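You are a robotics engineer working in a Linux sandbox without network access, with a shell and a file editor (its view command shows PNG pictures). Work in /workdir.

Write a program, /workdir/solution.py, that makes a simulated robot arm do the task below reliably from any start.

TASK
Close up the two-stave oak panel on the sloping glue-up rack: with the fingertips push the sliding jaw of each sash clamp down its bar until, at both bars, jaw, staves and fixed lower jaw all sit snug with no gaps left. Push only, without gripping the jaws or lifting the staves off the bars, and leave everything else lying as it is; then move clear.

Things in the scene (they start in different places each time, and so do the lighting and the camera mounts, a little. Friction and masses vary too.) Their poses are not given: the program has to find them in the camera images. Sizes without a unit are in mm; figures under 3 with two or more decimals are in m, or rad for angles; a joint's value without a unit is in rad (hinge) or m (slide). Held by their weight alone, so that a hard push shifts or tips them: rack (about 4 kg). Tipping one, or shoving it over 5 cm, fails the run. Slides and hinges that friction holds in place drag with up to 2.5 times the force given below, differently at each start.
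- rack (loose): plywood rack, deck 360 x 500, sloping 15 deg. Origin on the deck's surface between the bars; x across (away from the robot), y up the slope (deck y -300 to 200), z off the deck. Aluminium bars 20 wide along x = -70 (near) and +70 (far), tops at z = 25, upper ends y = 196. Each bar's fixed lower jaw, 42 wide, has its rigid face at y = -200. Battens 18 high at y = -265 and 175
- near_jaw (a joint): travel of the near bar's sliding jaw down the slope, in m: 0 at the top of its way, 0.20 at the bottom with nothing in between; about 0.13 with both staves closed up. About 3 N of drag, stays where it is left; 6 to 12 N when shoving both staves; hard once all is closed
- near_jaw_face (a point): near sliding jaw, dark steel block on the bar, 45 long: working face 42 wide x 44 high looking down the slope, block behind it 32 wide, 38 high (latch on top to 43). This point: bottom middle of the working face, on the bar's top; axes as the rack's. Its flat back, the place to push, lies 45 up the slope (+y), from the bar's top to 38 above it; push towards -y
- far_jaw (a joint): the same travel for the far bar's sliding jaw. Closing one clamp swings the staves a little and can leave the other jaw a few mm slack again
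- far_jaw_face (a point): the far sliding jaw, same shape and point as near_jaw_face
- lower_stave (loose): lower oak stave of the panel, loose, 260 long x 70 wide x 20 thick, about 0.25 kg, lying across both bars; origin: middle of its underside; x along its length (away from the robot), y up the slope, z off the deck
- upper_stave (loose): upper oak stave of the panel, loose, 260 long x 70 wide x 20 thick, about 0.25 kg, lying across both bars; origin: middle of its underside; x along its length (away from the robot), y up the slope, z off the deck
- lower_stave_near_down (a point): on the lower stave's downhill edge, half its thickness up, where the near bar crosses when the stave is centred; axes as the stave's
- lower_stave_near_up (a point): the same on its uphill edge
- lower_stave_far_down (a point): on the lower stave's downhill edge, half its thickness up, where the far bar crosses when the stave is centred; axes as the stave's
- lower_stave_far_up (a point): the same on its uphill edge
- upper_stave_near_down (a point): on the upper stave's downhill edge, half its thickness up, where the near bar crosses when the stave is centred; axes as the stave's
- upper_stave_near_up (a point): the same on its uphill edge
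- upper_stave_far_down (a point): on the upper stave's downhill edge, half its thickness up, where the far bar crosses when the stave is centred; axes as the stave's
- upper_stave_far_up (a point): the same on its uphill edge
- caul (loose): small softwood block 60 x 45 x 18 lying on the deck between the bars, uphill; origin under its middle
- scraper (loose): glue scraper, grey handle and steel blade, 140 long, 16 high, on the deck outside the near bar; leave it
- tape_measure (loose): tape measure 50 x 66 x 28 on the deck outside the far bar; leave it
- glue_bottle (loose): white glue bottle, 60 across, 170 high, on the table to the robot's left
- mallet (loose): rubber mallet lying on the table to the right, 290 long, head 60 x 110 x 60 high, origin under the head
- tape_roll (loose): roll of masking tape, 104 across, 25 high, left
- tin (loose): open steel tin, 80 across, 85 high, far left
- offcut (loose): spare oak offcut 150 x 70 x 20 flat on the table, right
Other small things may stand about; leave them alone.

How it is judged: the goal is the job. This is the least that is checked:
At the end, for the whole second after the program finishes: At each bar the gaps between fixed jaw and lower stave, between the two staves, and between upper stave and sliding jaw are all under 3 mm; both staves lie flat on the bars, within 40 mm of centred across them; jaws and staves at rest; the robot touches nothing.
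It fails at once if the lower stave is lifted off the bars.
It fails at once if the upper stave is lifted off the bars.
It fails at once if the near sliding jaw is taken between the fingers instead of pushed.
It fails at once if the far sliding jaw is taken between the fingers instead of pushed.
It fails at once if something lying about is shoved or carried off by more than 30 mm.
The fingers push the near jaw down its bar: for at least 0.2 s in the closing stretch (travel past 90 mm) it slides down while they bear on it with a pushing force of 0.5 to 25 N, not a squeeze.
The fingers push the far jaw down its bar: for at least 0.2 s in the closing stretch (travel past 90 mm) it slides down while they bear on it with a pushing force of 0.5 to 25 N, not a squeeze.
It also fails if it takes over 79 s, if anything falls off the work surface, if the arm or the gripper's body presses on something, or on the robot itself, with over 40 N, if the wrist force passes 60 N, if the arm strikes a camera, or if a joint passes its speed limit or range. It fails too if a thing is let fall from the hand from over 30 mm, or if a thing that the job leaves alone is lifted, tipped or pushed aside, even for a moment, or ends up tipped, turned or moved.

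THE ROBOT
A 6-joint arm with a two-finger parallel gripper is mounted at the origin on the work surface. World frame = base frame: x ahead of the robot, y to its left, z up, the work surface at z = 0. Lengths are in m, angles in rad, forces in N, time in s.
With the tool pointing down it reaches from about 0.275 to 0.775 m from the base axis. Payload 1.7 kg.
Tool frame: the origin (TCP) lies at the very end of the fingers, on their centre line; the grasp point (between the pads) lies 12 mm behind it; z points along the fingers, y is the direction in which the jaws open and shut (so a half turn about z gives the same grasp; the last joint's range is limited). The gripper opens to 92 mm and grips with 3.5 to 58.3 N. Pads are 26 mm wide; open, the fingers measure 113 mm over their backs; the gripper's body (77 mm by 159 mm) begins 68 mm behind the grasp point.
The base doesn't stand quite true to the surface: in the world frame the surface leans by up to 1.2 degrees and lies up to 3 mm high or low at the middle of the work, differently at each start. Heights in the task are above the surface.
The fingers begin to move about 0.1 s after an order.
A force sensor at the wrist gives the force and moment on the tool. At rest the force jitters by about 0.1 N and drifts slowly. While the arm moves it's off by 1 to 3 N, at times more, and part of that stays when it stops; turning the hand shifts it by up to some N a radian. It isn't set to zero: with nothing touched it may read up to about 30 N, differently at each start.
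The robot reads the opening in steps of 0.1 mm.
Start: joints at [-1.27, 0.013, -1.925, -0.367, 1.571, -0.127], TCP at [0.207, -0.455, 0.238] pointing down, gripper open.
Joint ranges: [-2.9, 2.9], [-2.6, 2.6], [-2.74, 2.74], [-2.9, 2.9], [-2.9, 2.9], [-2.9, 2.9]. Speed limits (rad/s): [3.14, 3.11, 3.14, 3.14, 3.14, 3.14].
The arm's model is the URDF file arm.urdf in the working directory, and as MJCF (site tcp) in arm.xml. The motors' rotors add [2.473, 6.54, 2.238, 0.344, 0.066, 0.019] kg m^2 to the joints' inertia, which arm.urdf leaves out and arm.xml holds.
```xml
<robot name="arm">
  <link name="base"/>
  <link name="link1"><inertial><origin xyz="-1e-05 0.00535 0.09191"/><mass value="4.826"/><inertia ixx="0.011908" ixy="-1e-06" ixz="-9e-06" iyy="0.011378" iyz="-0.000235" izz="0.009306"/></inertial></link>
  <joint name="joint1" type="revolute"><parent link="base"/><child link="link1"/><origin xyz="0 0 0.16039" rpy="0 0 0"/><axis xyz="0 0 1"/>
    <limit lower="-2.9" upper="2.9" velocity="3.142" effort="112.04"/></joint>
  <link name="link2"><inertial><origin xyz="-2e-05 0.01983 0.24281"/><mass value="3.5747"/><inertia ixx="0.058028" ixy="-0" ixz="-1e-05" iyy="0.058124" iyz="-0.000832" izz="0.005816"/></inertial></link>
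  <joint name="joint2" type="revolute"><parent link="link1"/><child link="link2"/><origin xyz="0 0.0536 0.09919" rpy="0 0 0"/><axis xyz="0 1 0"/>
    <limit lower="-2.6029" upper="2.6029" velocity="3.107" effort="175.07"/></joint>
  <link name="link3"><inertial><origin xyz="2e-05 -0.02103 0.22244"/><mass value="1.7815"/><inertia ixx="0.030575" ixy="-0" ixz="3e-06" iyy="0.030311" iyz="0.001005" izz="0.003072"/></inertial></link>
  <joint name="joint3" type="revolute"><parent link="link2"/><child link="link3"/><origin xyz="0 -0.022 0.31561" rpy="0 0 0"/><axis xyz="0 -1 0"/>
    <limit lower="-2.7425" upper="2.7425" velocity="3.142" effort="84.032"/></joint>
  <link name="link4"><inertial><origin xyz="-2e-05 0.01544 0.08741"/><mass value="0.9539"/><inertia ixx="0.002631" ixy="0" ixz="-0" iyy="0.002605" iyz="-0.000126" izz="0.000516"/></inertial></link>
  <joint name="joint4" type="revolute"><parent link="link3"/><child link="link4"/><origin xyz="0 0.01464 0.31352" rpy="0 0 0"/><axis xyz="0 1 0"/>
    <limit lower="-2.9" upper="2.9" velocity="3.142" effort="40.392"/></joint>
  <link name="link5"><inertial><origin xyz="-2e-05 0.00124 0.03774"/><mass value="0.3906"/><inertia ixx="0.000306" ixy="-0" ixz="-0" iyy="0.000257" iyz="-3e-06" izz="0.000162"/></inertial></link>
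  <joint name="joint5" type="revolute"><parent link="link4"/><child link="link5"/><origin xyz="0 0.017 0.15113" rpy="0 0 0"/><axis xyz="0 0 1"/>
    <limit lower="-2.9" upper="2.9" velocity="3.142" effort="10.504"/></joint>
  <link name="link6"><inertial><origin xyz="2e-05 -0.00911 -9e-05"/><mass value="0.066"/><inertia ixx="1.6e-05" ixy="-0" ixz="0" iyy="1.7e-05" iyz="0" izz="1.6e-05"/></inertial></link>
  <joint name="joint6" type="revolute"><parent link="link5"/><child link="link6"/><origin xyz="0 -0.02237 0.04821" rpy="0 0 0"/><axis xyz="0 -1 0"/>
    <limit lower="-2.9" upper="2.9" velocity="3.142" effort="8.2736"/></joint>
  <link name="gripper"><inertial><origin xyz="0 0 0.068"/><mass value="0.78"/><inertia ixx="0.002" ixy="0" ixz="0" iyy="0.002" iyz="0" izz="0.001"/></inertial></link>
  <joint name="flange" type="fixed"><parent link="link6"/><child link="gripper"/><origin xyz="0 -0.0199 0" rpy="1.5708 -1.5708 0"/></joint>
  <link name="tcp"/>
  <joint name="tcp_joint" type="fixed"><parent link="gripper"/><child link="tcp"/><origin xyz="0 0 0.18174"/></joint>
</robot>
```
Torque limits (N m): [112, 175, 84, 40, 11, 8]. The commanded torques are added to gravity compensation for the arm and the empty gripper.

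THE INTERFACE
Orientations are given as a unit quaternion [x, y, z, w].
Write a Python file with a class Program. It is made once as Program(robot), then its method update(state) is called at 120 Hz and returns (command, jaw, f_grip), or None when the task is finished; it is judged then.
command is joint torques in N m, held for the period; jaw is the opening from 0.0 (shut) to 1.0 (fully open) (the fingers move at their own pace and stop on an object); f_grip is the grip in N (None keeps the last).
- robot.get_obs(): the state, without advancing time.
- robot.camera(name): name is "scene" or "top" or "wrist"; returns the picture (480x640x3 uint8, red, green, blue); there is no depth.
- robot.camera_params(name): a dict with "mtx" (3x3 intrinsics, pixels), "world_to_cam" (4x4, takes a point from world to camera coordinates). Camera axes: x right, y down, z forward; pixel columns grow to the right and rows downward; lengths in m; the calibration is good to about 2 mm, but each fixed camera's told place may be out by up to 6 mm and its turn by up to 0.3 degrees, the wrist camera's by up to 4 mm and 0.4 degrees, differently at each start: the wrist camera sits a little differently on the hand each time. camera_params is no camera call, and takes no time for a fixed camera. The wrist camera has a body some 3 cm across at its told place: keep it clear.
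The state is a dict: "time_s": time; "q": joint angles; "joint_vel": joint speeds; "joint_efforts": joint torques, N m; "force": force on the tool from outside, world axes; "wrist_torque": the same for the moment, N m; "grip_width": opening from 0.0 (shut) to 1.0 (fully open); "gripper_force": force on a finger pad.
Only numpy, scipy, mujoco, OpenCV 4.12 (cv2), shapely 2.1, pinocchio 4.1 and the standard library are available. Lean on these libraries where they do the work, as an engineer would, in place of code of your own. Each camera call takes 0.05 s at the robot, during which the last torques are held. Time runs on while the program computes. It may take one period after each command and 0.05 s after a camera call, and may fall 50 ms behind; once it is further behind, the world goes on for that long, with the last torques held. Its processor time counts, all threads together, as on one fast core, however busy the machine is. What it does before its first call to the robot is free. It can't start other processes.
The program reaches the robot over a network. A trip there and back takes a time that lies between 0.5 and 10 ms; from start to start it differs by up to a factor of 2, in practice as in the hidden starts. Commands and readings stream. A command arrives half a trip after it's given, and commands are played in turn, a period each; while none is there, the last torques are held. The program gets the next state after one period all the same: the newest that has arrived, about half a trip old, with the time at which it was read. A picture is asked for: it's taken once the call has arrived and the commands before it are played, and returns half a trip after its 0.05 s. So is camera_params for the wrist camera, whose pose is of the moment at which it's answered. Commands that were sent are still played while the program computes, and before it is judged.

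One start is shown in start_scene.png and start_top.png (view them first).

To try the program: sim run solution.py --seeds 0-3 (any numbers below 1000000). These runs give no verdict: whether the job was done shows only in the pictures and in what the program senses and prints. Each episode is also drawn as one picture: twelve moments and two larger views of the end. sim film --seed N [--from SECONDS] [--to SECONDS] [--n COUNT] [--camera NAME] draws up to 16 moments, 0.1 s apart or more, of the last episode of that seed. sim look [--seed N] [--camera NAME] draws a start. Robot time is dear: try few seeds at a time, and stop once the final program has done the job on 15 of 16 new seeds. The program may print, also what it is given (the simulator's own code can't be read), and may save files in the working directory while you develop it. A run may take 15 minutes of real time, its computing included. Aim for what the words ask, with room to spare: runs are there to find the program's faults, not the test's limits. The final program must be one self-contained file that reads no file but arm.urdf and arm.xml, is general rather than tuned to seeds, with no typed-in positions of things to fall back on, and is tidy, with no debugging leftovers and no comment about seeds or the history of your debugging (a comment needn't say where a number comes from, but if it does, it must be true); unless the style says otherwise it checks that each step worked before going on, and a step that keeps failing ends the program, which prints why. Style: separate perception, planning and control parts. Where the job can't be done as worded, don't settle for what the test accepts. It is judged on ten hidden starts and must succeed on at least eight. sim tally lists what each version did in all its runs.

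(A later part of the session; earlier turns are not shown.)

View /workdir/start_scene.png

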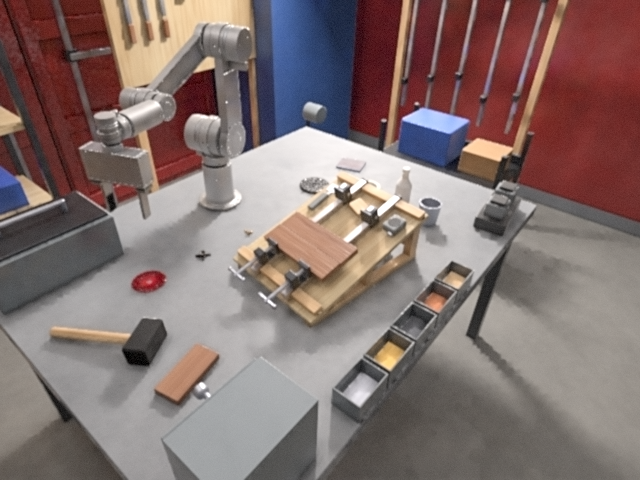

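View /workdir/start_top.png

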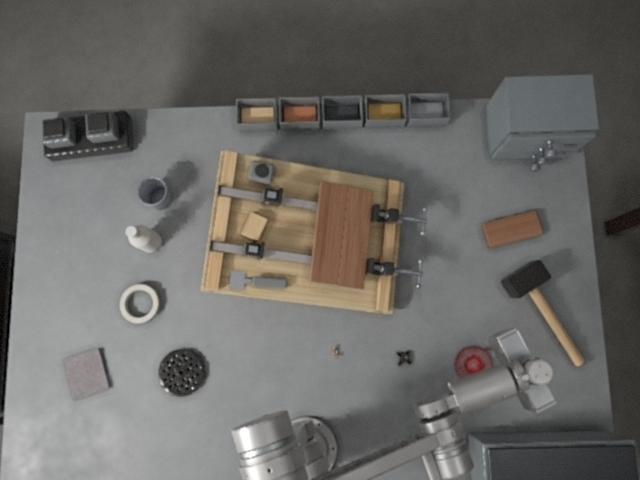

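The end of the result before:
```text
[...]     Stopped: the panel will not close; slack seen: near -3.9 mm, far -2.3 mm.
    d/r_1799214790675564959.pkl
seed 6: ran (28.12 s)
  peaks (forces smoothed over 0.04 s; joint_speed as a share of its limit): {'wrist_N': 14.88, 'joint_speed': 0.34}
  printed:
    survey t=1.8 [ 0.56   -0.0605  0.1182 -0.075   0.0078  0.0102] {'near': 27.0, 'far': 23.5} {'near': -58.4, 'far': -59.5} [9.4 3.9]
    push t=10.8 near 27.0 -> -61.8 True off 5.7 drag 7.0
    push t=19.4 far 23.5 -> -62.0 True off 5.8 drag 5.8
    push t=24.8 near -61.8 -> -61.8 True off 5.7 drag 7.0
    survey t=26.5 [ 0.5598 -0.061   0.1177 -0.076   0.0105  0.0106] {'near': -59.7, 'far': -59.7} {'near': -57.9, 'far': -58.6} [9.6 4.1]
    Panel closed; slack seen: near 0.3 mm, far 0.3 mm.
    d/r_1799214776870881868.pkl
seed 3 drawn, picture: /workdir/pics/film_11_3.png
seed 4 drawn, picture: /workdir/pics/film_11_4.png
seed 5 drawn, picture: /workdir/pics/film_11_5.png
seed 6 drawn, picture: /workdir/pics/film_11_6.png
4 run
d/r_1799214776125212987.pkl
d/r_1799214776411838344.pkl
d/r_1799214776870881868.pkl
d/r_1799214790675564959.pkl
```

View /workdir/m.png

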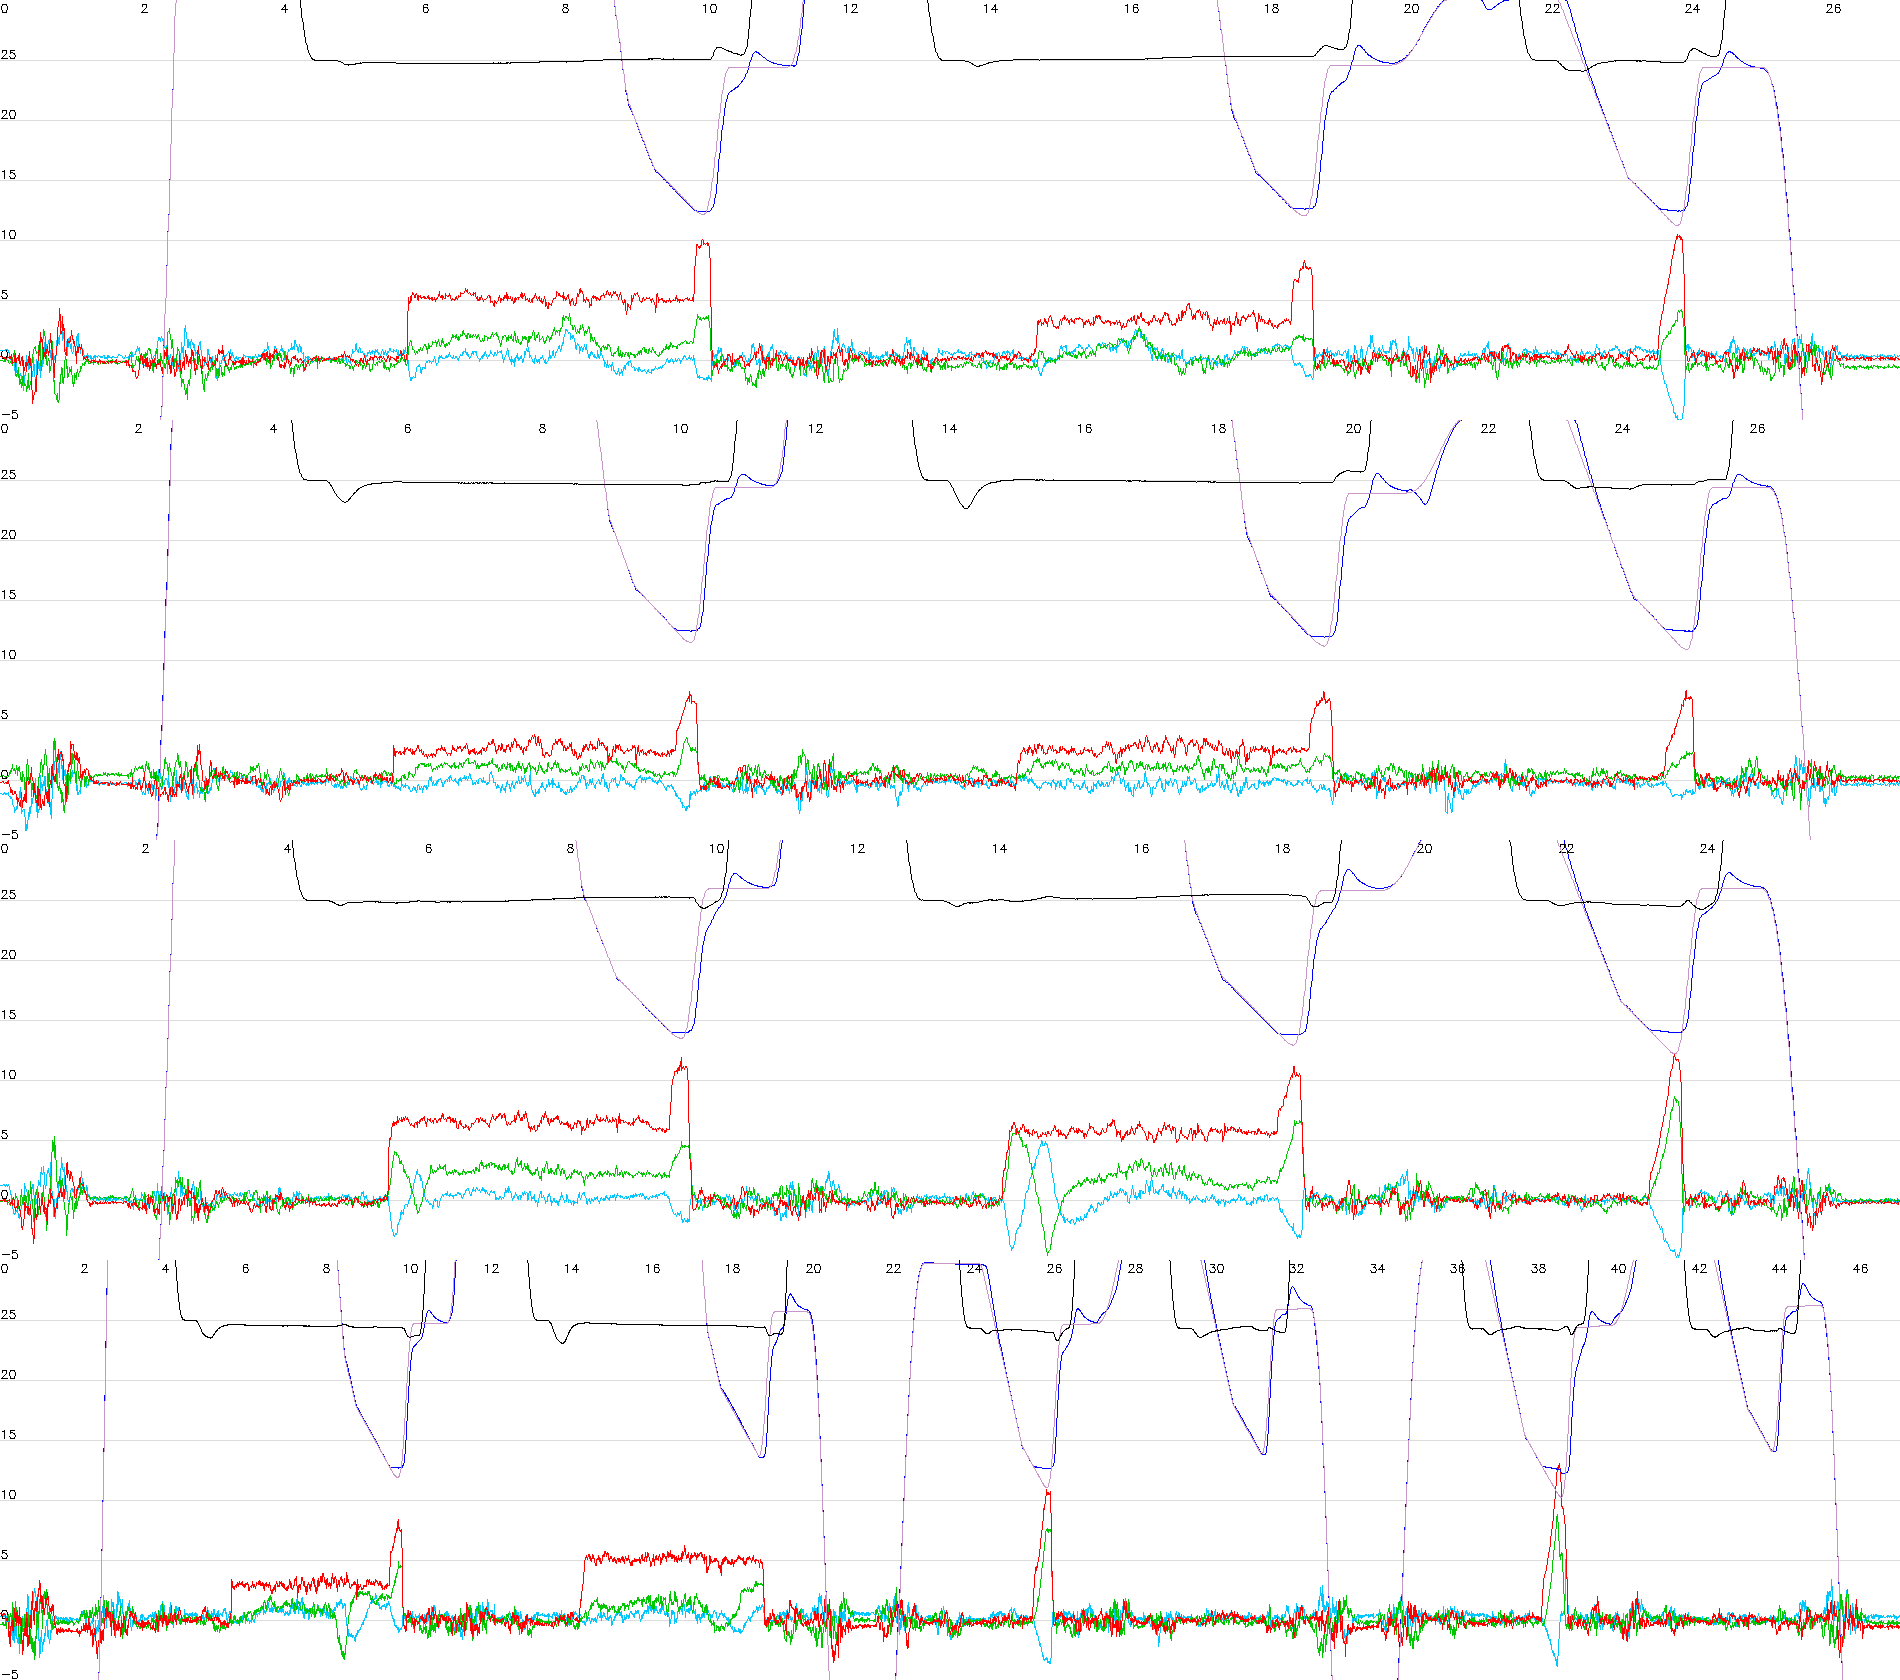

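```bash
cd /workdir; cat > z.py <<'E'
exec(open('solution.py').read())
import pickle,glob,sys
def go(g):
    try:
        while True: next(g)
    except StopIteration as e: return e.value
rows=[]
for f in sorted(glob.glob('d/r_*'))[-4:]:
    S,L,E=pickle.load(open(f,'rb')); row=[]
    for k,r in ((1,E[0]),(-1,E[-1])):
        v=View(*S[k][1:]); sv=go(survey_rack(v,Rack(r))); r=sv.rack
        for n,b in BARS.items():
            y=sv.faces[n]; c=v.project(r.to_world((b,y+.025,JAW_TOP))).astype(int)-(50,35)
            im=cv2.resize(v.image[c[1]:c[1]+70,c[0]:c[0]+96,::-1],None,fx=5,fy=5,interpolation=cv2.INTER_CUBIC)
            for x in (-.016,.011*np.sign(b),.016):
                for yy in (y,y+.045):
                    p=(v.project(r.to_world((b+x,yy,JAW_TOP)))-c+.5)*5; cv2.circle(im,tuple(p.astype(int)),2,(0,255,0),-1)
            row.append(im)
    rows.append(np.hstack(row))
cv2.imwrite('m.png',np.vstack(rows))
im=v.image[:,:,::-1].copy(); im=cv2.resize(im,None,fx=2,fy=2,interpolation=cv2.INTER_CUBIC)
for p in v.project(r.to_world(rack_outline(r.from_world(v.cam_to_world[:3,3]))[0])): cv2.circle(im,tuple(((p+.25)*32).astype(int)),16,(0,255,0),-1,cv2.LINE_AA,4)
cv2.imwrite('m2.png',im)
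E
python3 z.py
```

View /workdir/m.png

View /workdir/m2.png

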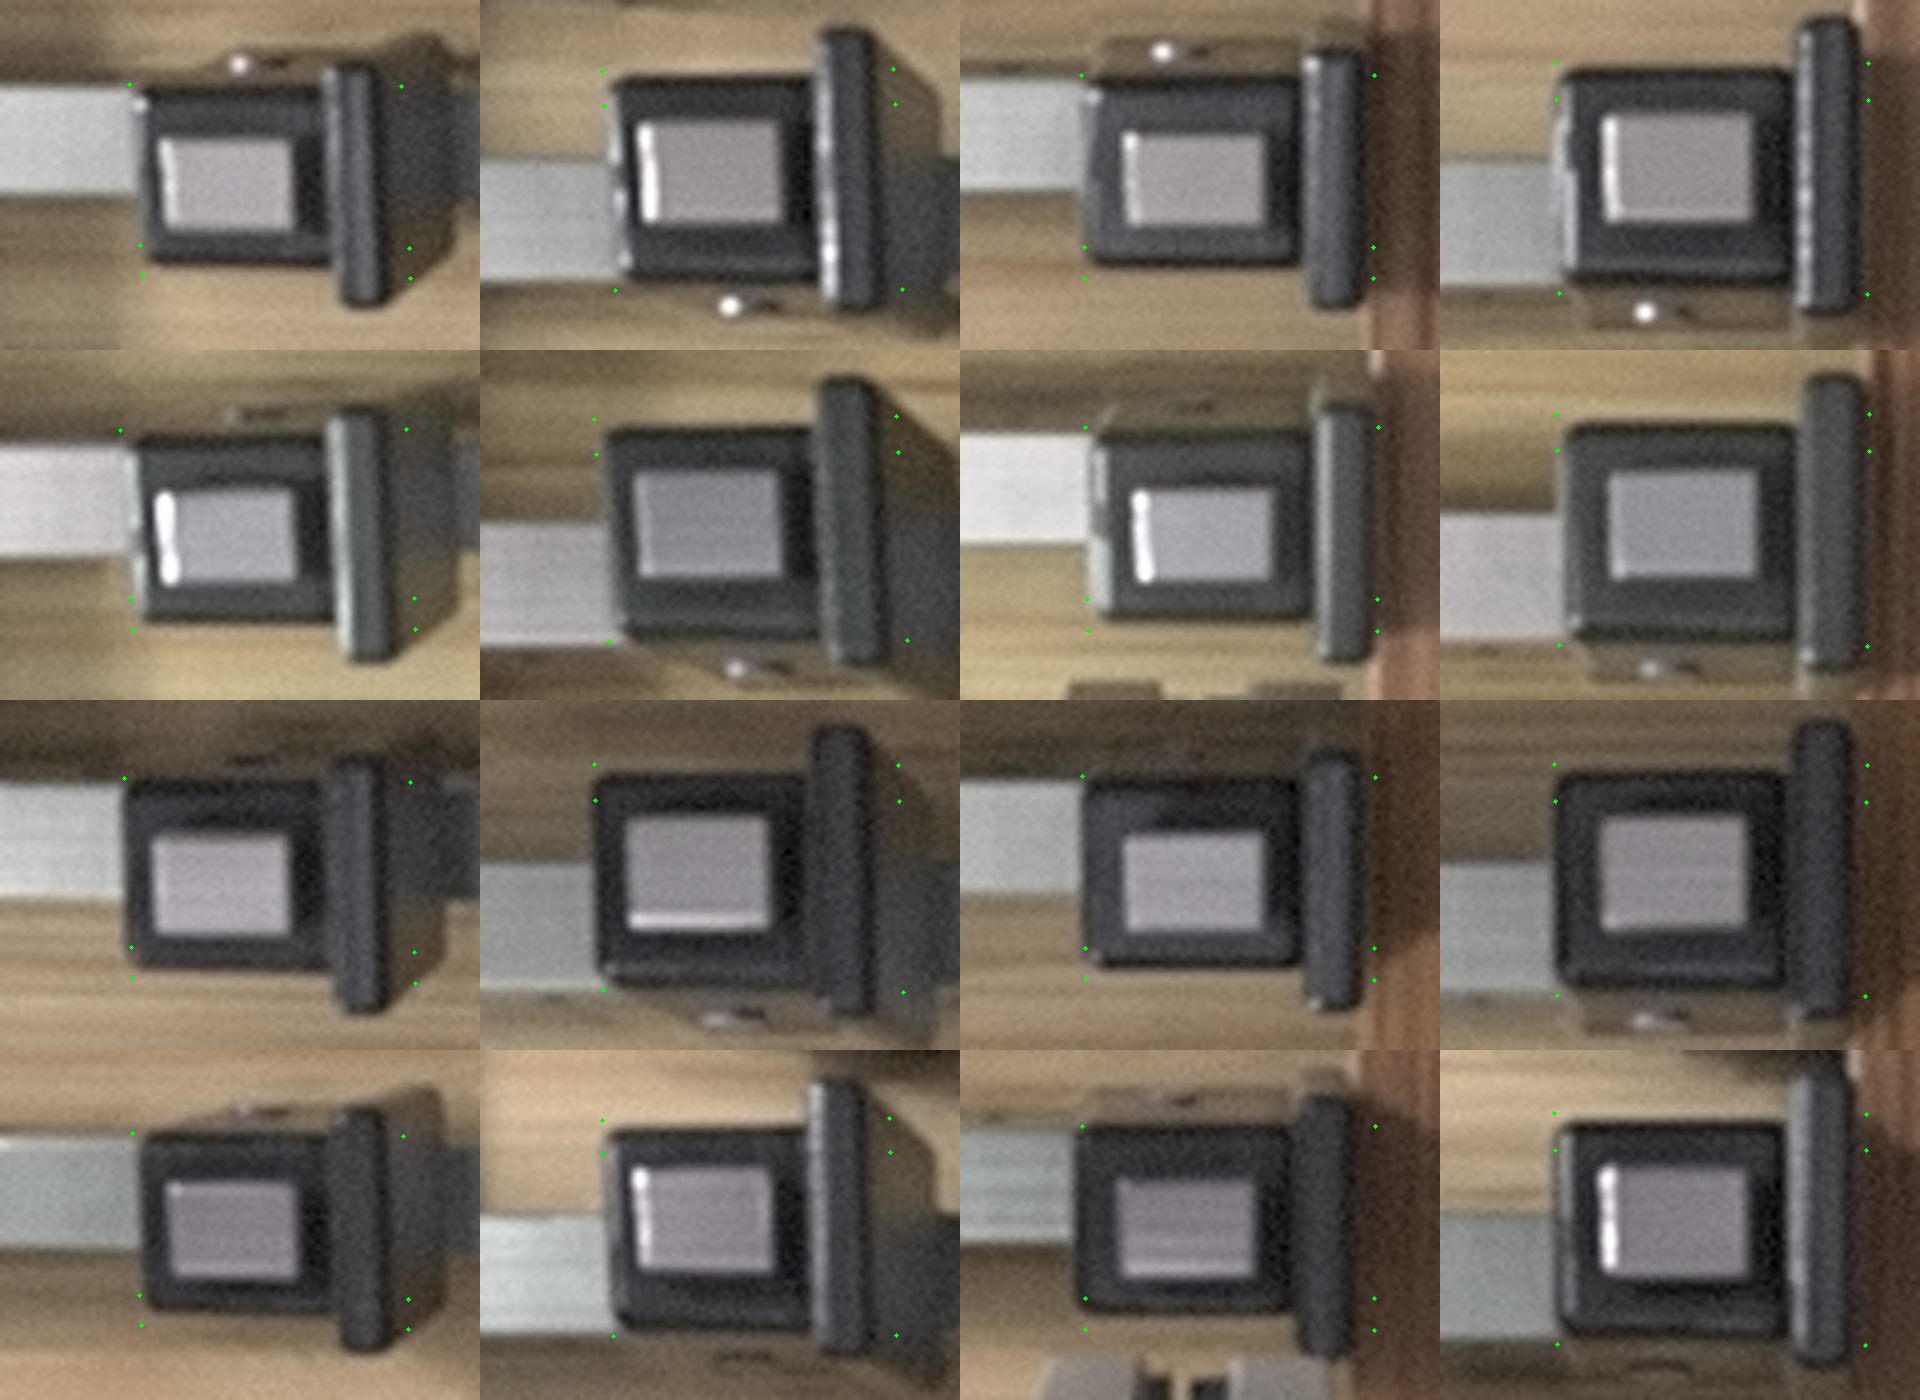

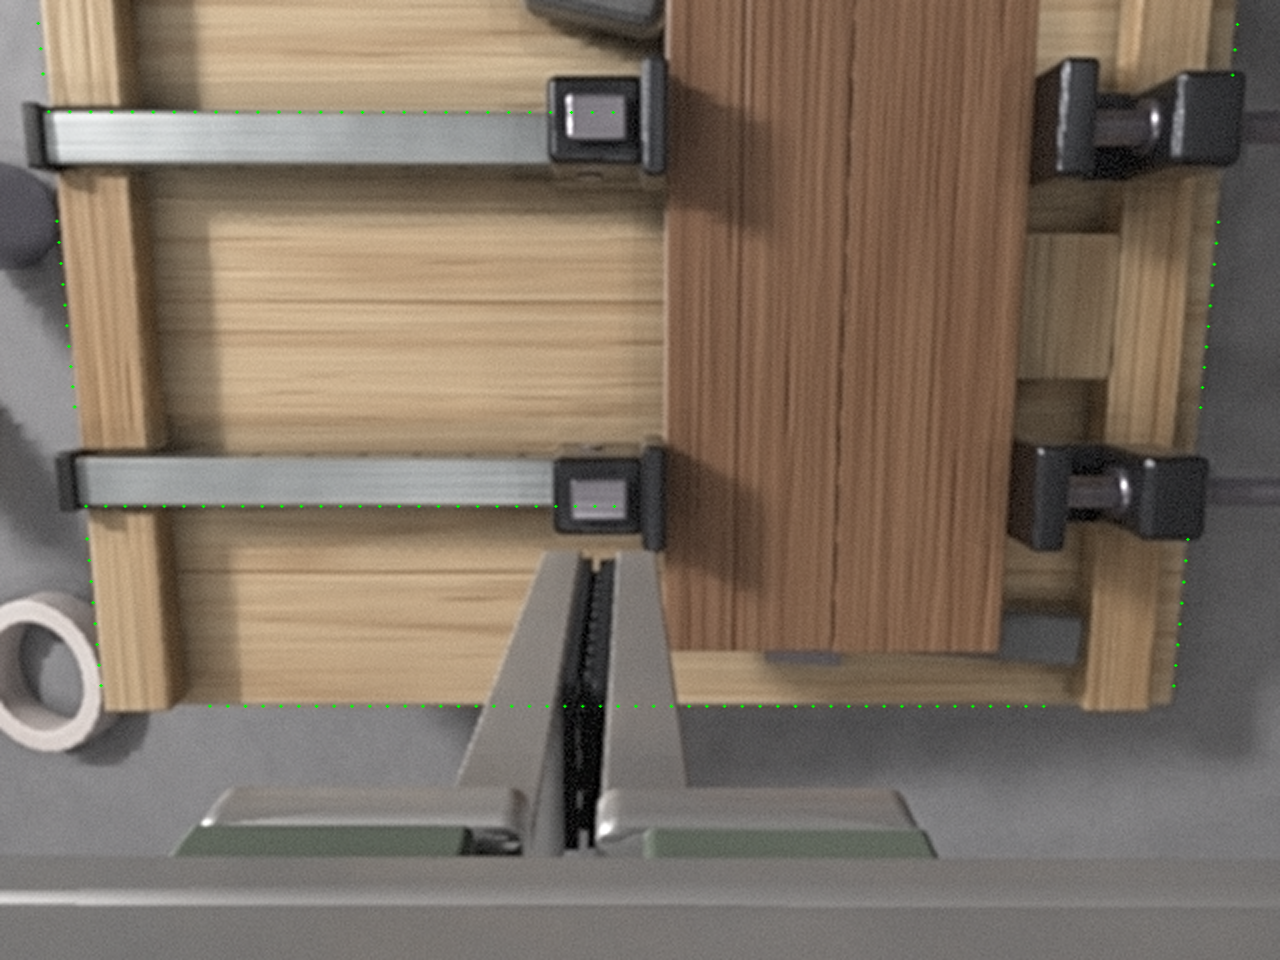

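```bash
cd /workdir; sim film --seed 5 --from 0 --to 8 --n 9 --camera top
```

```text
picture: /workdir/pics/part_0_5.png
```

View /workdir/pics/part_0_5.png

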